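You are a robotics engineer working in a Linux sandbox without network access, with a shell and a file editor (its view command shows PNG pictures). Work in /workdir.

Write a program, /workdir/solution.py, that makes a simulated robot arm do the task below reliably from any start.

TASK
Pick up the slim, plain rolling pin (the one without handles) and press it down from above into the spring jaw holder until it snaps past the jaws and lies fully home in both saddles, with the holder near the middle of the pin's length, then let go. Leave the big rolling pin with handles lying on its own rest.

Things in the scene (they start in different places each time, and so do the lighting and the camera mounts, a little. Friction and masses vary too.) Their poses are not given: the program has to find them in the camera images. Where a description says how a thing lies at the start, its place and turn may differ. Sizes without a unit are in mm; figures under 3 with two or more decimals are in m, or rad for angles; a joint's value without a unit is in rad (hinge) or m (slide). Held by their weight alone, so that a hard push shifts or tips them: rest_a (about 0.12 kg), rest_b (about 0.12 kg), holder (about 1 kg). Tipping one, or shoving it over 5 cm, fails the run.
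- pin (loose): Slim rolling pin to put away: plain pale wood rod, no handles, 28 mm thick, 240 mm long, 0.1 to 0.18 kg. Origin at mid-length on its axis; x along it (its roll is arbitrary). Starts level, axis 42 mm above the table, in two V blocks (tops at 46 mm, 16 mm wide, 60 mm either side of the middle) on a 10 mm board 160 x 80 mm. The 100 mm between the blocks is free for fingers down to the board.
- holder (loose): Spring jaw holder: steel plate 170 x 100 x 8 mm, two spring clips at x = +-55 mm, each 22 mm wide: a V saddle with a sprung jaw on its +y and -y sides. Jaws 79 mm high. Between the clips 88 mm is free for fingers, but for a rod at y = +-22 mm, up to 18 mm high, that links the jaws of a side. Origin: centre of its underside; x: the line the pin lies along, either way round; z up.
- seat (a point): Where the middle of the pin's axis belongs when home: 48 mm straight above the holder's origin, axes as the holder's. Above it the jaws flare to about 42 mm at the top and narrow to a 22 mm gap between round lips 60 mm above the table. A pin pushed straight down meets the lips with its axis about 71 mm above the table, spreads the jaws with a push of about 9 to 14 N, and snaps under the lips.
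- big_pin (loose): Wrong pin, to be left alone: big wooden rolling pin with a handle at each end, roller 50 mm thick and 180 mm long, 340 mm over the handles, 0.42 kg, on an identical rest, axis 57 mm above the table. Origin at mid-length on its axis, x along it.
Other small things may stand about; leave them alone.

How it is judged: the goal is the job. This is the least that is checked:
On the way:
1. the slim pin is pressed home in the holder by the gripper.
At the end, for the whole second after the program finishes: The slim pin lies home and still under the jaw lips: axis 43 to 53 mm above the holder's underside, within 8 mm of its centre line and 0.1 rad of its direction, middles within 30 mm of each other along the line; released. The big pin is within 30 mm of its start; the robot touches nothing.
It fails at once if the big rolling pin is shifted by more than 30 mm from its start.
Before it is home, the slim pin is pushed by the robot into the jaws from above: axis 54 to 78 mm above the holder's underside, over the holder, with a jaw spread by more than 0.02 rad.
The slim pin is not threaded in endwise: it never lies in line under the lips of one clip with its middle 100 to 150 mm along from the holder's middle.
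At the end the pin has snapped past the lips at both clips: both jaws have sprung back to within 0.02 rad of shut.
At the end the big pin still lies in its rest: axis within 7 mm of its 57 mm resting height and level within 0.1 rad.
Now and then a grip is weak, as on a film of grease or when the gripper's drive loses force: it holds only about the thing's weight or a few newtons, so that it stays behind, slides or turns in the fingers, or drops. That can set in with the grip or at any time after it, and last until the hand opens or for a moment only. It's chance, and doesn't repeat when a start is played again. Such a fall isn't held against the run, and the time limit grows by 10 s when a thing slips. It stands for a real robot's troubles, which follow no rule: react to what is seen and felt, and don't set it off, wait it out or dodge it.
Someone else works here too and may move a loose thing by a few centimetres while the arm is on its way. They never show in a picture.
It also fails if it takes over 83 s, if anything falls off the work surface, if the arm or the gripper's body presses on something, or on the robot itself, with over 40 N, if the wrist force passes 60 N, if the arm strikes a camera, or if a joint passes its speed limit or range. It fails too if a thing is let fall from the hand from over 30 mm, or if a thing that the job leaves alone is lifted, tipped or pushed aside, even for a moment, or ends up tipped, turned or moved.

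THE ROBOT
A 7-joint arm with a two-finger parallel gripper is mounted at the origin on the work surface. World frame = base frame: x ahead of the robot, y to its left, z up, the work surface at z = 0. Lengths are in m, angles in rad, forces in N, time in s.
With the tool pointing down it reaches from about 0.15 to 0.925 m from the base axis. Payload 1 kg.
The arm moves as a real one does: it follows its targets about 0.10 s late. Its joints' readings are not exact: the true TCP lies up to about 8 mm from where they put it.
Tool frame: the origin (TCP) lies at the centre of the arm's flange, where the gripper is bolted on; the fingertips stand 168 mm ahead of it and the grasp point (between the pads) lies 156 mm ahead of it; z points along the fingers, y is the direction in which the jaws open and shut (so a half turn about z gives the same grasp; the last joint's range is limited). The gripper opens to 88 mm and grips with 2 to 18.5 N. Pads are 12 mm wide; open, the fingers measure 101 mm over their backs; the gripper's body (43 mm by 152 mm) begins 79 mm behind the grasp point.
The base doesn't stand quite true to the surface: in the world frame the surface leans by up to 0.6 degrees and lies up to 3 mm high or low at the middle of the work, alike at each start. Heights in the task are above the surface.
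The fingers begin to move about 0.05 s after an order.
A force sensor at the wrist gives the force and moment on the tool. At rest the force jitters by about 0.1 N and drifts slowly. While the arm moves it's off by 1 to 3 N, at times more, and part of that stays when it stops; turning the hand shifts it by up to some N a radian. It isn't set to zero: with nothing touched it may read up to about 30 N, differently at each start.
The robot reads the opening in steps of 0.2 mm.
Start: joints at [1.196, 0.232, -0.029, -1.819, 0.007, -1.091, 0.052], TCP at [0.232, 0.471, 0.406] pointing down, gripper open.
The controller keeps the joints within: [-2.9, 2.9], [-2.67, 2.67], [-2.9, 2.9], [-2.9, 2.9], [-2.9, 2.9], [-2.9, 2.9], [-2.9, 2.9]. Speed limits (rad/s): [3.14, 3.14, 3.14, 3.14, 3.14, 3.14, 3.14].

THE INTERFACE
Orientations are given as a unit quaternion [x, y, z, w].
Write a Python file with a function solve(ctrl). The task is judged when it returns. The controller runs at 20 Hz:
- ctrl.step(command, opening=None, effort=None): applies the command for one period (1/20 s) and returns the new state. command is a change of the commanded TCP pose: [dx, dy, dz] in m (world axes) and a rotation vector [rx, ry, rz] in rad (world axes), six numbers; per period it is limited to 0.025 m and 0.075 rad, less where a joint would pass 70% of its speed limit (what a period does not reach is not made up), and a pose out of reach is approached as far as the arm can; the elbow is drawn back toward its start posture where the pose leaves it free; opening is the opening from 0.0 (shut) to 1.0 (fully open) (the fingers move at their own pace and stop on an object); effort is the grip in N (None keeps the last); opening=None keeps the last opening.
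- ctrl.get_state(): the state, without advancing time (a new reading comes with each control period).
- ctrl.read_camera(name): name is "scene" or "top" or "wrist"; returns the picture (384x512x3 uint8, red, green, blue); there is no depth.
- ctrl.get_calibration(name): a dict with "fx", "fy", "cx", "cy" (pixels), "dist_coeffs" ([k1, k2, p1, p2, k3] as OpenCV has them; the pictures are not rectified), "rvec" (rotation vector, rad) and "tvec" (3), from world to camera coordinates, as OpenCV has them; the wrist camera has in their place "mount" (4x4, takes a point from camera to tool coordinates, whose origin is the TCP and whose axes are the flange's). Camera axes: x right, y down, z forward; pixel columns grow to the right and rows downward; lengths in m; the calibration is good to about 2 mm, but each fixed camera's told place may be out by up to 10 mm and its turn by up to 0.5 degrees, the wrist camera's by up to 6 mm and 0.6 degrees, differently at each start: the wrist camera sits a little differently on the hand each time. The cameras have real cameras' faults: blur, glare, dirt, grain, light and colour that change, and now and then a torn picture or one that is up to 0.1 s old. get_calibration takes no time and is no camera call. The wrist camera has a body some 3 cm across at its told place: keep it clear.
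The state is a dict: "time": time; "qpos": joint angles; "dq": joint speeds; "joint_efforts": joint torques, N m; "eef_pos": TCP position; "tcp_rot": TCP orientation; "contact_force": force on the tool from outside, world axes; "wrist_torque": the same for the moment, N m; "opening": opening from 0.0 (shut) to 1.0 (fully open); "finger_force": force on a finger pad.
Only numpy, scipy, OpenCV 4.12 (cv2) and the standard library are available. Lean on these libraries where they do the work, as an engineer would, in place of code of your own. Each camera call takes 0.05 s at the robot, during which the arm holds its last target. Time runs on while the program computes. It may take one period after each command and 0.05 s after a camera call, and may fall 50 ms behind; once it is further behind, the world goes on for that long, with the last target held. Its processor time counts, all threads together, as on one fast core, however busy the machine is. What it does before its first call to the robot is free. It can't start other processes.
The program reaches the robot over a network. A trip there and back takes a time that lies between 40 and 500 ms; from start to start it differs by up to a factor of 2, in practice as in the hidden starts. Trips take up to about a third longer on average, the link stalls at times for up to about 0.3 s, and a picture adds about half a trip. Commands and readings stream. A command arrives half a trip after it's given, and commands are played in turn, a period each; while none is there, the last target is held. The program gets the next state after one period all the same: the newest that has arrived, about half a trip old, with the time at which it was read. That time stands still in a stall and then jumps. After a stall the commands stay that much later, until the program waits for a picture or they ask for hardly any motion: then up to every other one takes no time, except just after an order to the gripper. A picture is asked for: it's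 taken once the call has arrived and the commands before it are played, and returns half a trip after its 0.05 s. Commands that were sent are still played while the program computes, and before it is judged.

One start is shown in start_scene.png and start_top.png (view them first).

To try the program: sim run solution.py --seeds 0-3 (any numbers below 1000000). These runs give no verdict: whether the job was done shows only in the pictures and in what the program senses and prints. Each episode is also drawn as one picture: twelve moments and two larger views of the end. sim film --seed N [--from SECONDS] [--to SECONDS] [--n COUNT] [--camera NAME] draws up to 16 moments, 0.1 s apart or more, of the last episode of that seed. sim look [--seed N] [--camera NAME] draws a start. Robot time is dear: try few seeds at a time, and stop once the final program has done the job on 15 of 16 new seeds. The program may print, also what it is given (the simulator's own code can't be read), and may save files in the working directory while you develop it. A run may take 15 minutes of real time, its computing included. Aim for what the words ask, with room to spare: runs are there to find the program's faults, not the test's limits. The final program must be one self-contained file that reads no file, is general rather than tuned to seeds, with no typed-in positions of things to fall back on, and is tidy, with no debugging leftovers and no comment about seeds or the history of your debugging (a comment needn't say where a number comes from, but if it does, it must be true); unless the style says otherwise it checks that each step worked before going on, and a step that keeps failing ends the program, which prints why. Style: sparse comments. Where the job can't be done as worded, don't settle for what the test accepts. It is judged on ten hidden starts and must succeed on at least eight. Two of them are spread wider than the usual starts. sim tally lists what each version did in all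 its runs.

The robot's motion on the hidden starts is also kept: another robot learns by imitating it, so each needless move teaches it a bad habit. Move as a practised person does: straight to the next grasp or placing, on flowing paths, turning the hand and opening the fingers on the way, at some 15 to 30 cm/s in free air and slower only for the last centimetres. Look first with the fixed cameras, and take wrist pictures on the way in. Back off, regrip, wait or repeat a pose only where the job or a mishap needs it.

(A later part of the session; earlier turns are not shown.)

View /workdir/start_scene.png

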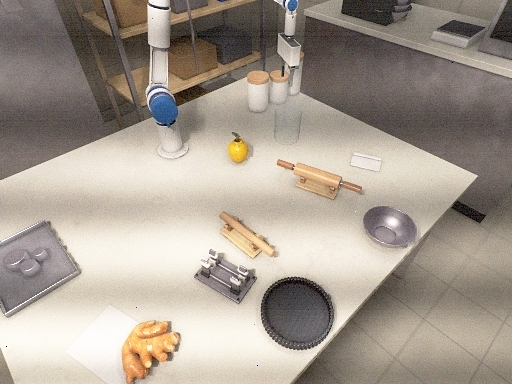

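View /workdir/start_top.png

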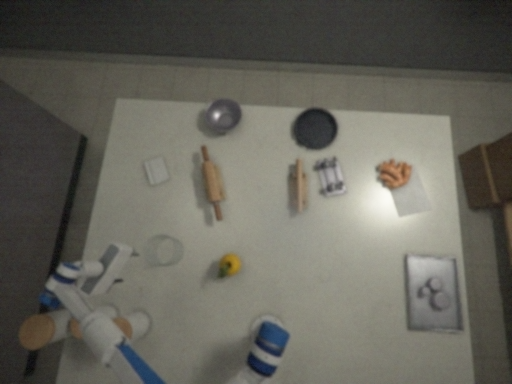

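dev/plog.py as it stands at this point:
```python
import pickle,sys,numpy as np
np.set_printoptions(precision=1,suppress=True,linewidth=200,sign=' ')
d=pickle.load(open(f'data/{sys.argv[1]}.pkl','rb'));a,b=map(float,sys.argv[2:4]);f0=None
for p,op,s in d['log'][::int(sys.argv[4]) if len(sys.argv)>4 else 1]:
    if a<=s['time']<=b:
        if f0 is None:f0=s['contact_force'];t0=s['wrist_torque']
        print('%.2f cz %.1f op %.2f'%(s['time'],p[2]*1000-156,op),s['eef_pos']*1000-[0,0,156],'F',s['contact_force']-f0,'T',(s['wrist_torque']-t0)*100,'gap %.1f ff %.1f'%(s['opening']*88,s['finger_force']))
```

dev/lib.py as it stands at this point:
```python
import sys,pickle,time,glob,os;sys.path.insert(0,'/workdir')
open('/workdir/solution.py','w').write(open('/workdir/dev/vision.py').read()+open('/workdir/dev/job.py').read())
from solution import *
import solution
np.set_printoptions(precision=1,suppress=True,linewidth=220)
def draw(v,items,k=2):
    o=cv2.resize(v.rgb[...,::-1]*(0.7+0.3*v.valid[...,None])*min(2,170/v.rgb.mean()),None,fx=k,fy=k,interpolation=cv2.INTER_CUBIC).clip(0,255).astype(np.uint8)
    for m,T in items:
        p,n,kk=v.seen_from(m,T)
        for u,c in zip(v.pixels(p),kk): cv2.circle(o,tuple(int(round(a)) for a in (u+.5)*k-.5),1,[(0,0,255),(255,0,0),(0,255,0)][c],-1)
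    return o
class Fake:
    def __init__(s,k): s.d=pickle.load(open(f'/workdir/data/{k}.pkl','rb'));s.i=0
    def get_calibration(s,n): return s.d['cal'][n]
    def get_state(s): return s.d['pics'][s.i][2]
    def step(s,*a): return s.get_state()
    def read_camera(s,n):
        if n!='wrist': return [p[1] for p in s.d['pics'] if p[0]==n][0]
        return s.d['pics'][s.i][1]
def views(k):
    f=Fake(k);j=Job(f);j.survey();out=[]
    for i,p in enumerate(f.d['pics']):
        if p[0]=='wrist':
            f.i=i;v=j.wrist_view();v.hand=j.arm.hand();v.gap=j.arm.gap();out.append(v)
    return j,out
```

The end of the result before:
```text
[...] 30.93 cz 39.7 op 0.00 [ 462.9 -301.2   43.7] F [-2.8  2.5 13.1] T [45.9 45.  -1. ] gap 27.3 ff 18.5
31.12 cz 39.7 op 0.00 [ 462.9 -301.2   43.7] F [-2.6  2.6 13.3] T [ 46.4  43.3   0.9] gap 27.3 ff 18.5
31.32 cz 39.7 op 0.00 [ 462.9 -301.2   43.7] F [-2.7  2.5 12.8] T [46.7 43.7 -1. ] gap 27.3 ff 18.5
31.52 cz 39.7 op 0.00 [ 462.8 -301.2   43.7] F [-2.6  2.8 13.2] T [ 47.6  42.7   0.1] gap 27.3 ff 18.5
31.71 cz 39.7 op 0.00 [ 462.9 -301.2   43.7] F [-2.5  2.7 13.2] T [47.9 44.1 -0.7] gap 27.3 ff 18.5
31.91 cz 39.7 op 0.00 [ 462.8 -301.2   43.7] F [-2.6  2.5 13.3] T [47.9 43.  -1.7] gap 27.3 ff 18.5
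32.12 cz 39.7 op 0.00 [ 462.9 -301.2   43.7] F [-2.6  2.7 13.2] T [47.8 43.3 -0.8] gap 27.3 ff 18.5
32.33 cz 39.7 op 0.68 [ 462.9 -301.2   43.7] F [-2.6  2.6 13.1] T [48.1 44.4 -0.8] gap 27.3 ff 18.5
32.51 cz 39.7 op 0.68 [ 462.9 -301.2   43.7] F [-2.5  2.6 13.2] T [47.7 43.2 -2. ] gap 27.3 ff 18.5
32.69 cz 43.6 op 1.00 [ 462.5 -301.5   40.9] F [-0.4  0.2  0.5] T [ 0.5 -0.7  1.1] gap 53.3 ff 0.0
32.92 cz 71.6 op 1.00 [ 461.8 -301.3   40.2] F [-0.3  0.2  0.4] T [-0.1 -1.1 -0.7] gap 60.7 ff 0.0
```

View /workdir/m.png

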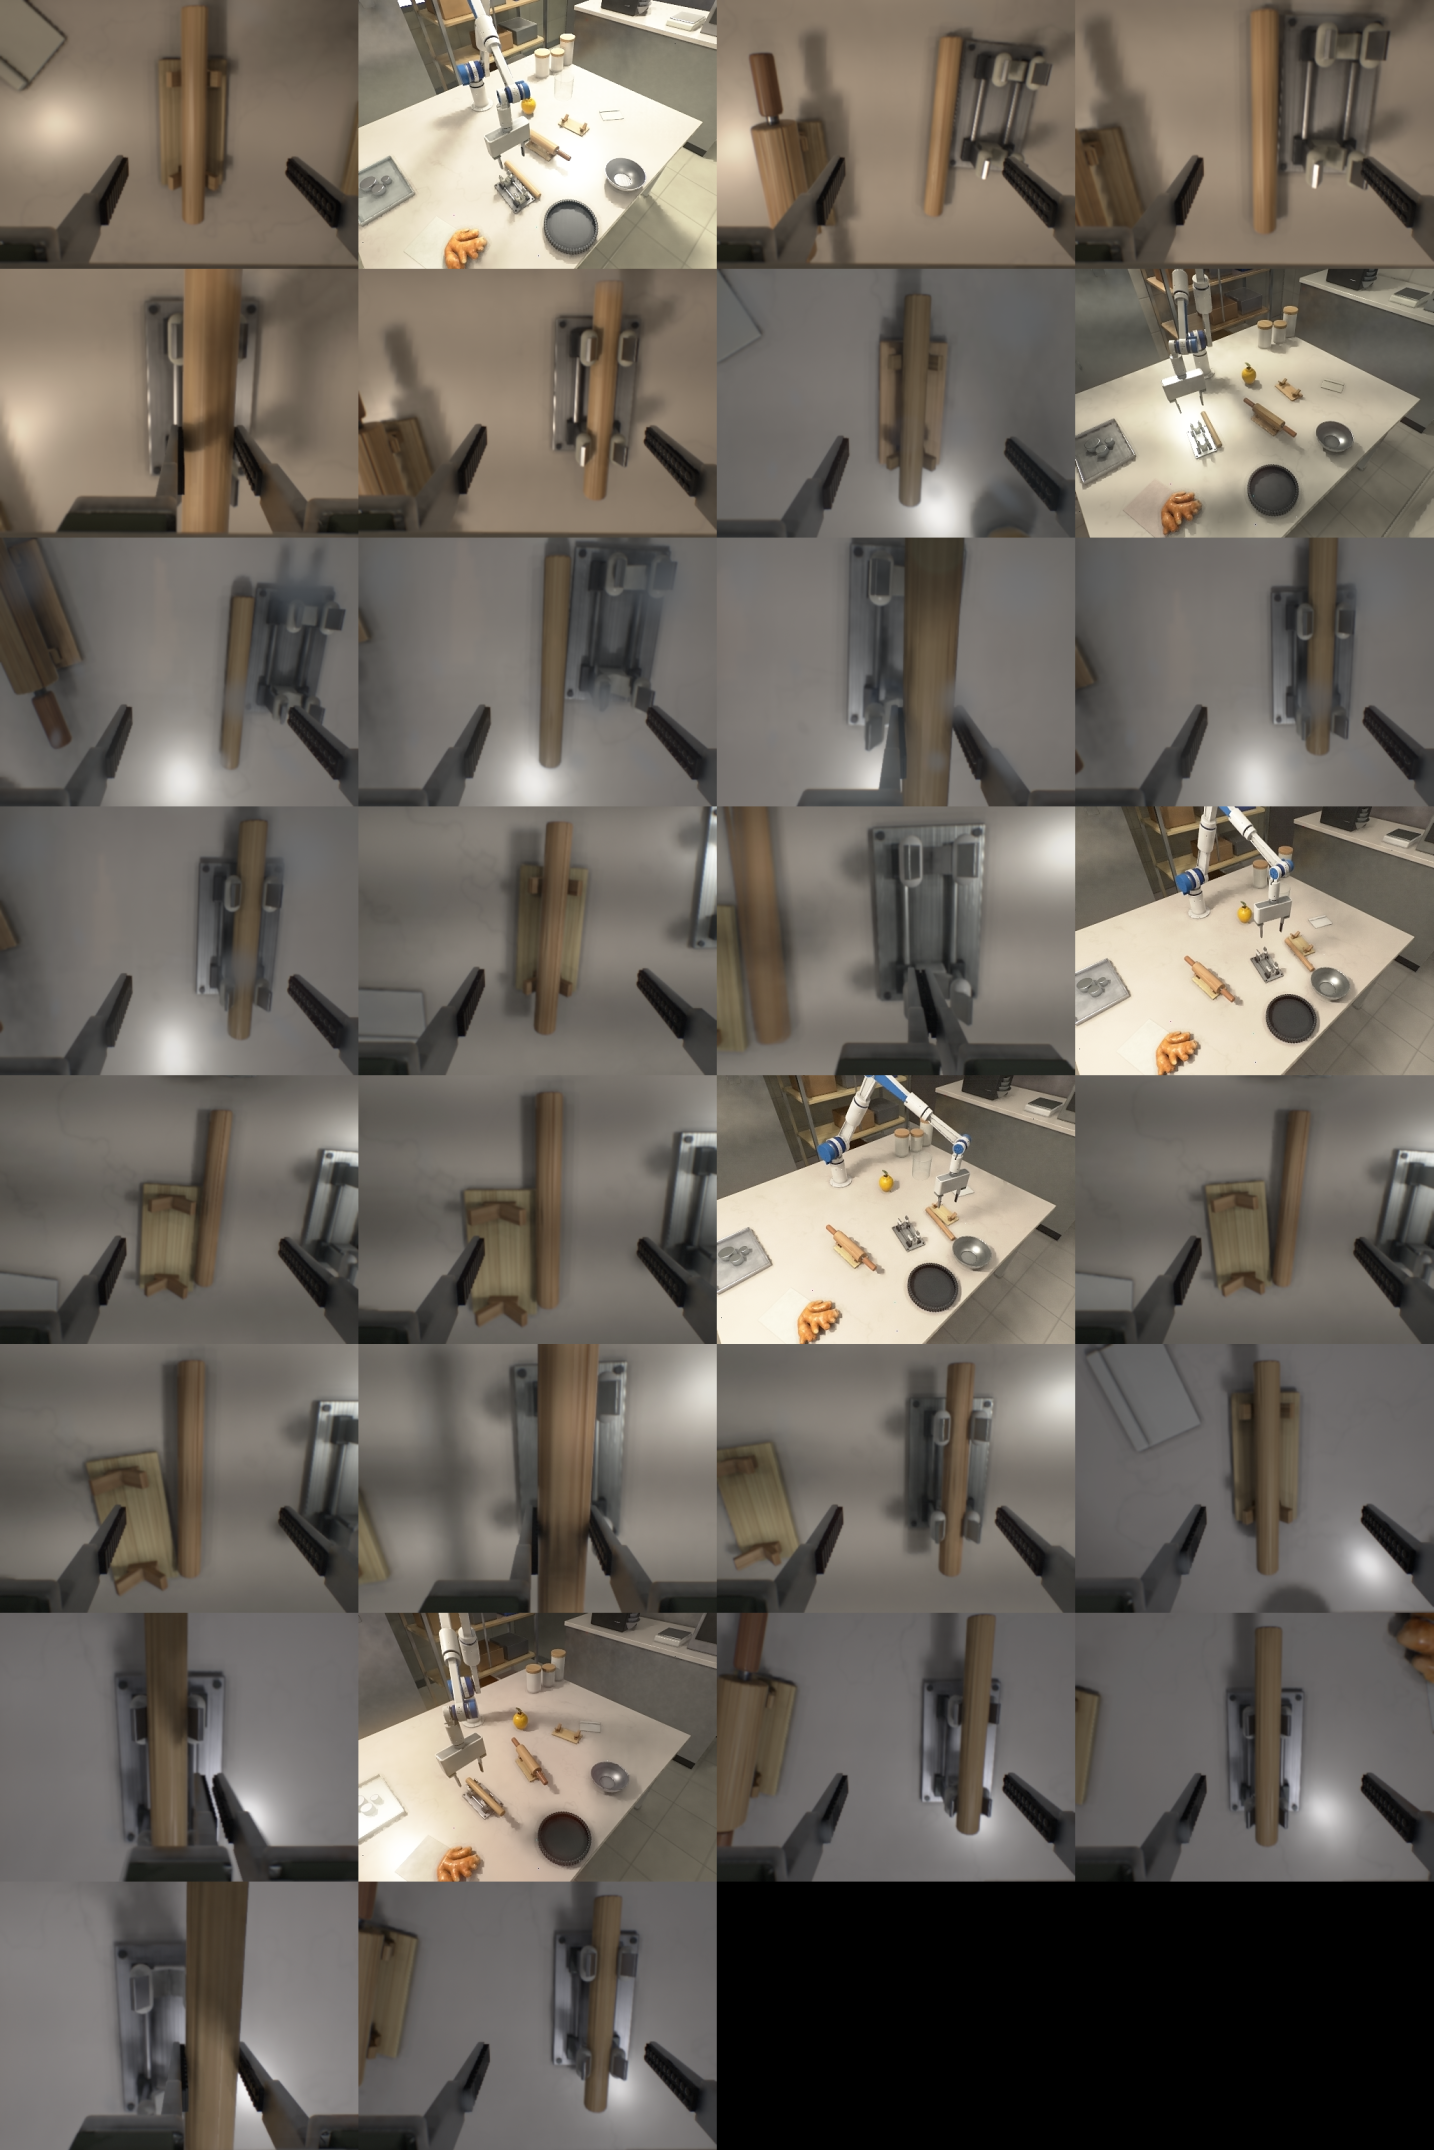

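```bash
cd /workdir; python3 dev/plog.py d18 13.5 24.2 4 | cut -c1-120; sim film --seed 18 --from 14.5 --to 24 --n 12 --camera wrist
```

```text
13.74 cz 171.2 op 0.52 [ 445.4 -224.8  179.7] F [ 0.  0.  0.] T [ 0.  0.  0.] gap 88.0 ff 0.0
13.95 cz 136.8 op 0.52 [ 445.2 -224.8  179.3] F [ 0.2  0.2  0. ] T [-1.4 -0.3 -0.7] gap 76.5 ff 0.0
14.15 cz 86.9 op 0.52 [ 443.1 -224.7  168.5] F [ 0.1 -0.7  0.4] T [-1.8 -0.3 -2.3] gap 47.7 ff 0.0
14.33 cz 59.3 op 0.52 [ 436.3 -223.9  134.6] F [ 0.5 -0.1  0.1] T [-1.1  1.6 -1.8] gap 45.9 ff 0.0
14.54 cz 46.4 op 0.52 [ 427.8 -222.7   83.9] F [ 0.9 -0.8  1. ] T [-0.7  0.6 -1.1] gap 45.9 ff 0.0
14.73 cz 45.0 op 0.52 [ 425.8 -222.5   58.5] F [-0.5 -0.7 -1.2] T [ 1.   1.2 -0.5] gap 45.9 ff 0.0
14.93 cz 44.6 op 0.52 [ 426.  -222.6   46.9] F [ 0.4  0.2 -0.5] T [-0.1  0.8 -1.2] gap 45.9 ff 0.0
15.12 cz 41.6 op 0.52 [ 426.1 -222.6   45.5] F [ 0.2  0.2  0.4] T [-0.1  1.1  0.1] gap 45.9 ff 0.0
15.35 cz 41.3 op 0.52 [ 426.1 -222.6   44.9] F [ 0.3 -0.   0.1] T [-1.2  0.9 -0.6] gap 45.9 ff 0.0
15.53 cz 38.9 op 0.52 [ 426.  -222.6   42.2] F [ 0.2  0.1  0.1] T [-0.6  0.1 -0.1] gap 45.9 ff 0.0
15.74 cz 37.8 op 0.52 [ 426.  -222.6   41.6] F [ 0.5  0.2  0.2] T [-1.1  0.8 -0.6] gap 45.9 ff 0.0
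15.93 cz 35.8 op 0.52 [ 426.  -222.6   39.3] F [ 0.2  0.2  0.3] T [-0.4  0.8 -0.8] gap 45.9 ff 0.0
16.14 cz 34.1 op 0.52 [ 426.  -222.6   38. ] F [ 0.7  0.3  0.2] T [-0.5  0.3 -0.9] gap 45.9 ff 0.0
16.33 cz 32.6 op 0.52 [ 426.  -222.6   36.1] F [ 0.7  0.1 -0. ] T [-1.4  1.2 -0.5] gap 45.9 ff 0.0
16.55 cz 30.4 op 0.52 [ 426.  -222.6   34.3] F [ 0.5 -0.1 -0.2] T [-1.2  0.1 -0.2] gap 45.9 ff 0.0
16.74 cz 29.3 op 0.52 [ 426.  -222.6   32.9] F [ 0.6 -0.2 -0.4] T [-0.7 -0.2  0.8] gap 45.9 ff 0.0
16.94 cz 27.3 op 0.52 [ 426.  -222.6   30.7] F [ 0.4  0.  -0.1] T [-0.9  0.8 -0.7] gap 45.9 ff 0.0
17.12 cz 25.9 op 0.52 [ 426.  -222.6   29.7] F [ 0.6  0.2  0.1] T [-0.4  1.3 -0.3] gap 45.9 ff 0.0
17.34 cz 23.8 op 0.52 [ 426.  -222.6   27.4] F [ 0.7  0.  -0.1] T [-2.1  0.1 -1.1] gap 45.9 ff 0.0
17.55 cz 22.6 op 0.52 [ 426.  -222.6   26.2] F [ 0.5  0.6  0.2] T [-0.2 -0.  -0.9] gap 45.9 ff 0.0
17.74 cz 20.6 op 0.52 [ 426.  -222.6   24.1] F [ 0.3  0.3  0.2] T [-1.5  0.5 -1.4] gap 45.9 ff 0.0
17.94 cz 19.4 op 0.52 [ 426.  -222.6   23.3] F [-1.   1.7  6.5] T [11.9 34.  -6.7] gap 45.9 ff 3.1
18.15 cz 24.2 op 0.00 [ 426.3 -222.9   23. ] F [-2.4  3.6 19.7] T [ 10.5  66.9 -10.3] gap 45.9 ff 9.6
18.35 cz 24.2 op 0.00 [ 426.5 -223.2   23. ] F [-1.7  2.6 16.6] T [ 1.3 49.6 -8.1] gap 45.9 ff 8.4
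18.55 cz 24.2 op 0.00 [ 426.1 -222.6   23.6] F [ 0.7  0.1 -0.2] T [-1.4 -3.4 -0.6] gap 27.3 ff 18.5
18.75 cz 32.5 op 0.00 [ 425.7 -222.4   23.6] F [ 0.3 -0.2 -1.8] T [-2.5 -0.3 -0.4] gap 27.3 ff 18.5
18.93 cz 67.2 op 0.00 [ 425.7 -222.5   24.1] F [ 0.4  0.2 -2.1] T [-2.1  0.5 -0.7] gap 27.3 ff 18.5
19.14 cz 115.0 op 0.00 [ 424.7 -222.    34.5] F [ 0.8 -0.7 -2.5] T [-2.7  2.1 -0.9] gap 27.3 ff 18.5
19.35 cz 149.8 op 0.00 [ 425.5 -222.1   73.5] F [ 0.8 -0.  -2.2] T [-2.5  0.7 -0.8] gap 27.3 ff 18.5
19.54 cz 147.7 op 0.00 [ 425.9 -223.6  119.5] F [ 1.9 -0.8 -1.7] T [-0.   1.1 -0.5] gap 27.3 ff 18.5
19.75 cz 129.2 op 0.00 [ 429.4 -244.7  152.5] F [ 1.8  0.4 -0.8] T [ 2.7  0.6  0.1] gap 27.3 ff 18.5
19.94 cz 125.0 op 0.00 [ 433.6 -285.5  148.7] F [ 0.7  0.2 -1. ] T [-5.9  0.3 -2.2] gap 27.3 ff 18.5
20.77 cz 124.7 op 0.00 [ 435.1 -305.   125.8] F [ 0.6  0.2 -1.7] T [-2.6  0.6 -1.3] gap 27.3 ff 18.5
20.98 cz 114.5 op 0.00 [ 435.1 -305.1  125.5] F [ 0.4  0.1 -2. ] T [-1.9  1.4 -0.6] gap 27.3 ff 18.5
21.18 cz 92.0 op 0.00 [ 437.1 -304.2  123.7] F [-0.1  0.1 -1.6] T [-3.3  5.4 -0.3] gap 27.3 ff 18.5
21.38 cz 84.3 op 0.00 [ 454.6 -298.8  109.1] F [ 0.3 -1.3 -0.9] T [ 0.1 -4.7 -1. ] gap 27.3 ff 18.5
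21.58 cz 77.3 op 0.00 [ 458.  -297.1   89.9] F [ 0.8 -0.5 -1.7] T [-2.   1.5 -0.5] gap 27.3 ff 18.5
21.77 cz 70.3 op 0.00 [ 458.3 -296.7   84. ] F [ 1.  -0.2 -2. ] T [-3.1  1.7 -2.9] gap 27.3 ff 18.5
21.98 cz 63.3 op 0.00 [ 458.5 -297.9   78.7] F [-0.5  0.9  5.8] T [ 8.3 17.4 -9.4] gap 27.3 ff 18.5
22.18 cz 56.4 op 0.00 [ 457.5 -297.5   70.8] F [-0.3 -0.2  5.1] T [  0.7  18.4   0.7] gap 27.3 ff 18.4
22.37 cz 54.6 op 0.00 [ 458.2 -297.4   63.7] F [ 0.5  0.4  0.7] T [-11.1  -2.8  -5.3] gap 27.3 ff 18.4
22.57 cz 54.2 op 0.00 [ 457.6 -297.1   55.9] F [ 1.2 -0.9 -3.5] T [-19.5  -2.4  -1.4] gap 27.3 ff 18.4
22.77 cz 52.6 op 0.00 [ 456.8 -296.7   53.5] F [ 0.3 -0.7 -3.4] T [-11.1   7.9  -1.7] gap 27.3 ff 18.4
22.98 cz 51.0 op 0.00 [ 457.1 -296.8   53.4] F [-0.3 -0.1 -3.2] T [-1.9 15.7 -1.4] gap 27.3 ff 18.4
23.18 cz 49.4 op 0.00 [ 457.8 -296.8   53.3] F [ 0.3  0.2 -1.9] T [ 0.4  3.6 -1.3] gap 27.3 ff 18.4
23.37 cz 48.4 op 0.00 [ 458.1 -296.9   52.4] F [-1.  2.  5.] T [33.3 25.  -1.8] gap 27.3 ff 18.4
23.57 cz 48.4 op 0.68 [ 458.3 -297.2   52.3] F [-1.8  3.  11.2] T [48.4 43.6 -0.3] gap 27.3 ff 18.4
23.78 cz 48.4 op 0.68 [ 458.6 -297.6   52. ] F [ 0.7 -0.1  0.8] T [ 1.9 -1.6  0.2] gap 28.0 ff 0.1
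23.97 cz 52.3 op 1.00 [ 458.3 -297.6   49.2] F [ 0.7 -0.1 -0.5] T [-1.7 -0.2 -1.2] gap 55.3 ff 0.0
24.18 cz 80.3 op 1.00 [ 457.9 -297.4   48.7] F [ 0.5  0.1 -0. ] T [-1.1  1.3 -1.6] gap 60.2 ff 0.0
picture: /workdir/pics/part_0_18.png
```

View /workdir/pics/part_0_18.png

```bash
cd /workdir; cat > dev/t4.py <<'E'
from lib import *
j,V=views('d18');o=[]
P=pose([.4272,-.2228,.012],Z*-.23)
o=[draw(V[1],[(bare_pin_outline,P)]),draw(V[2],[(bare_pin_outline,P)]),draw(V[4],[(bare_pin_outline,pose([.4795,-.3042,.0436],Z*-.222))]),draw(V[5],[(bare_pin_outline,pose([.4638,-.3032,.0452],Z*-.225))])]
cv2.imwrite('m.png',np.hstack([i[:,400:900] for i in o]))
E
python3 dev/t4.py
```

View /workdir/m.png

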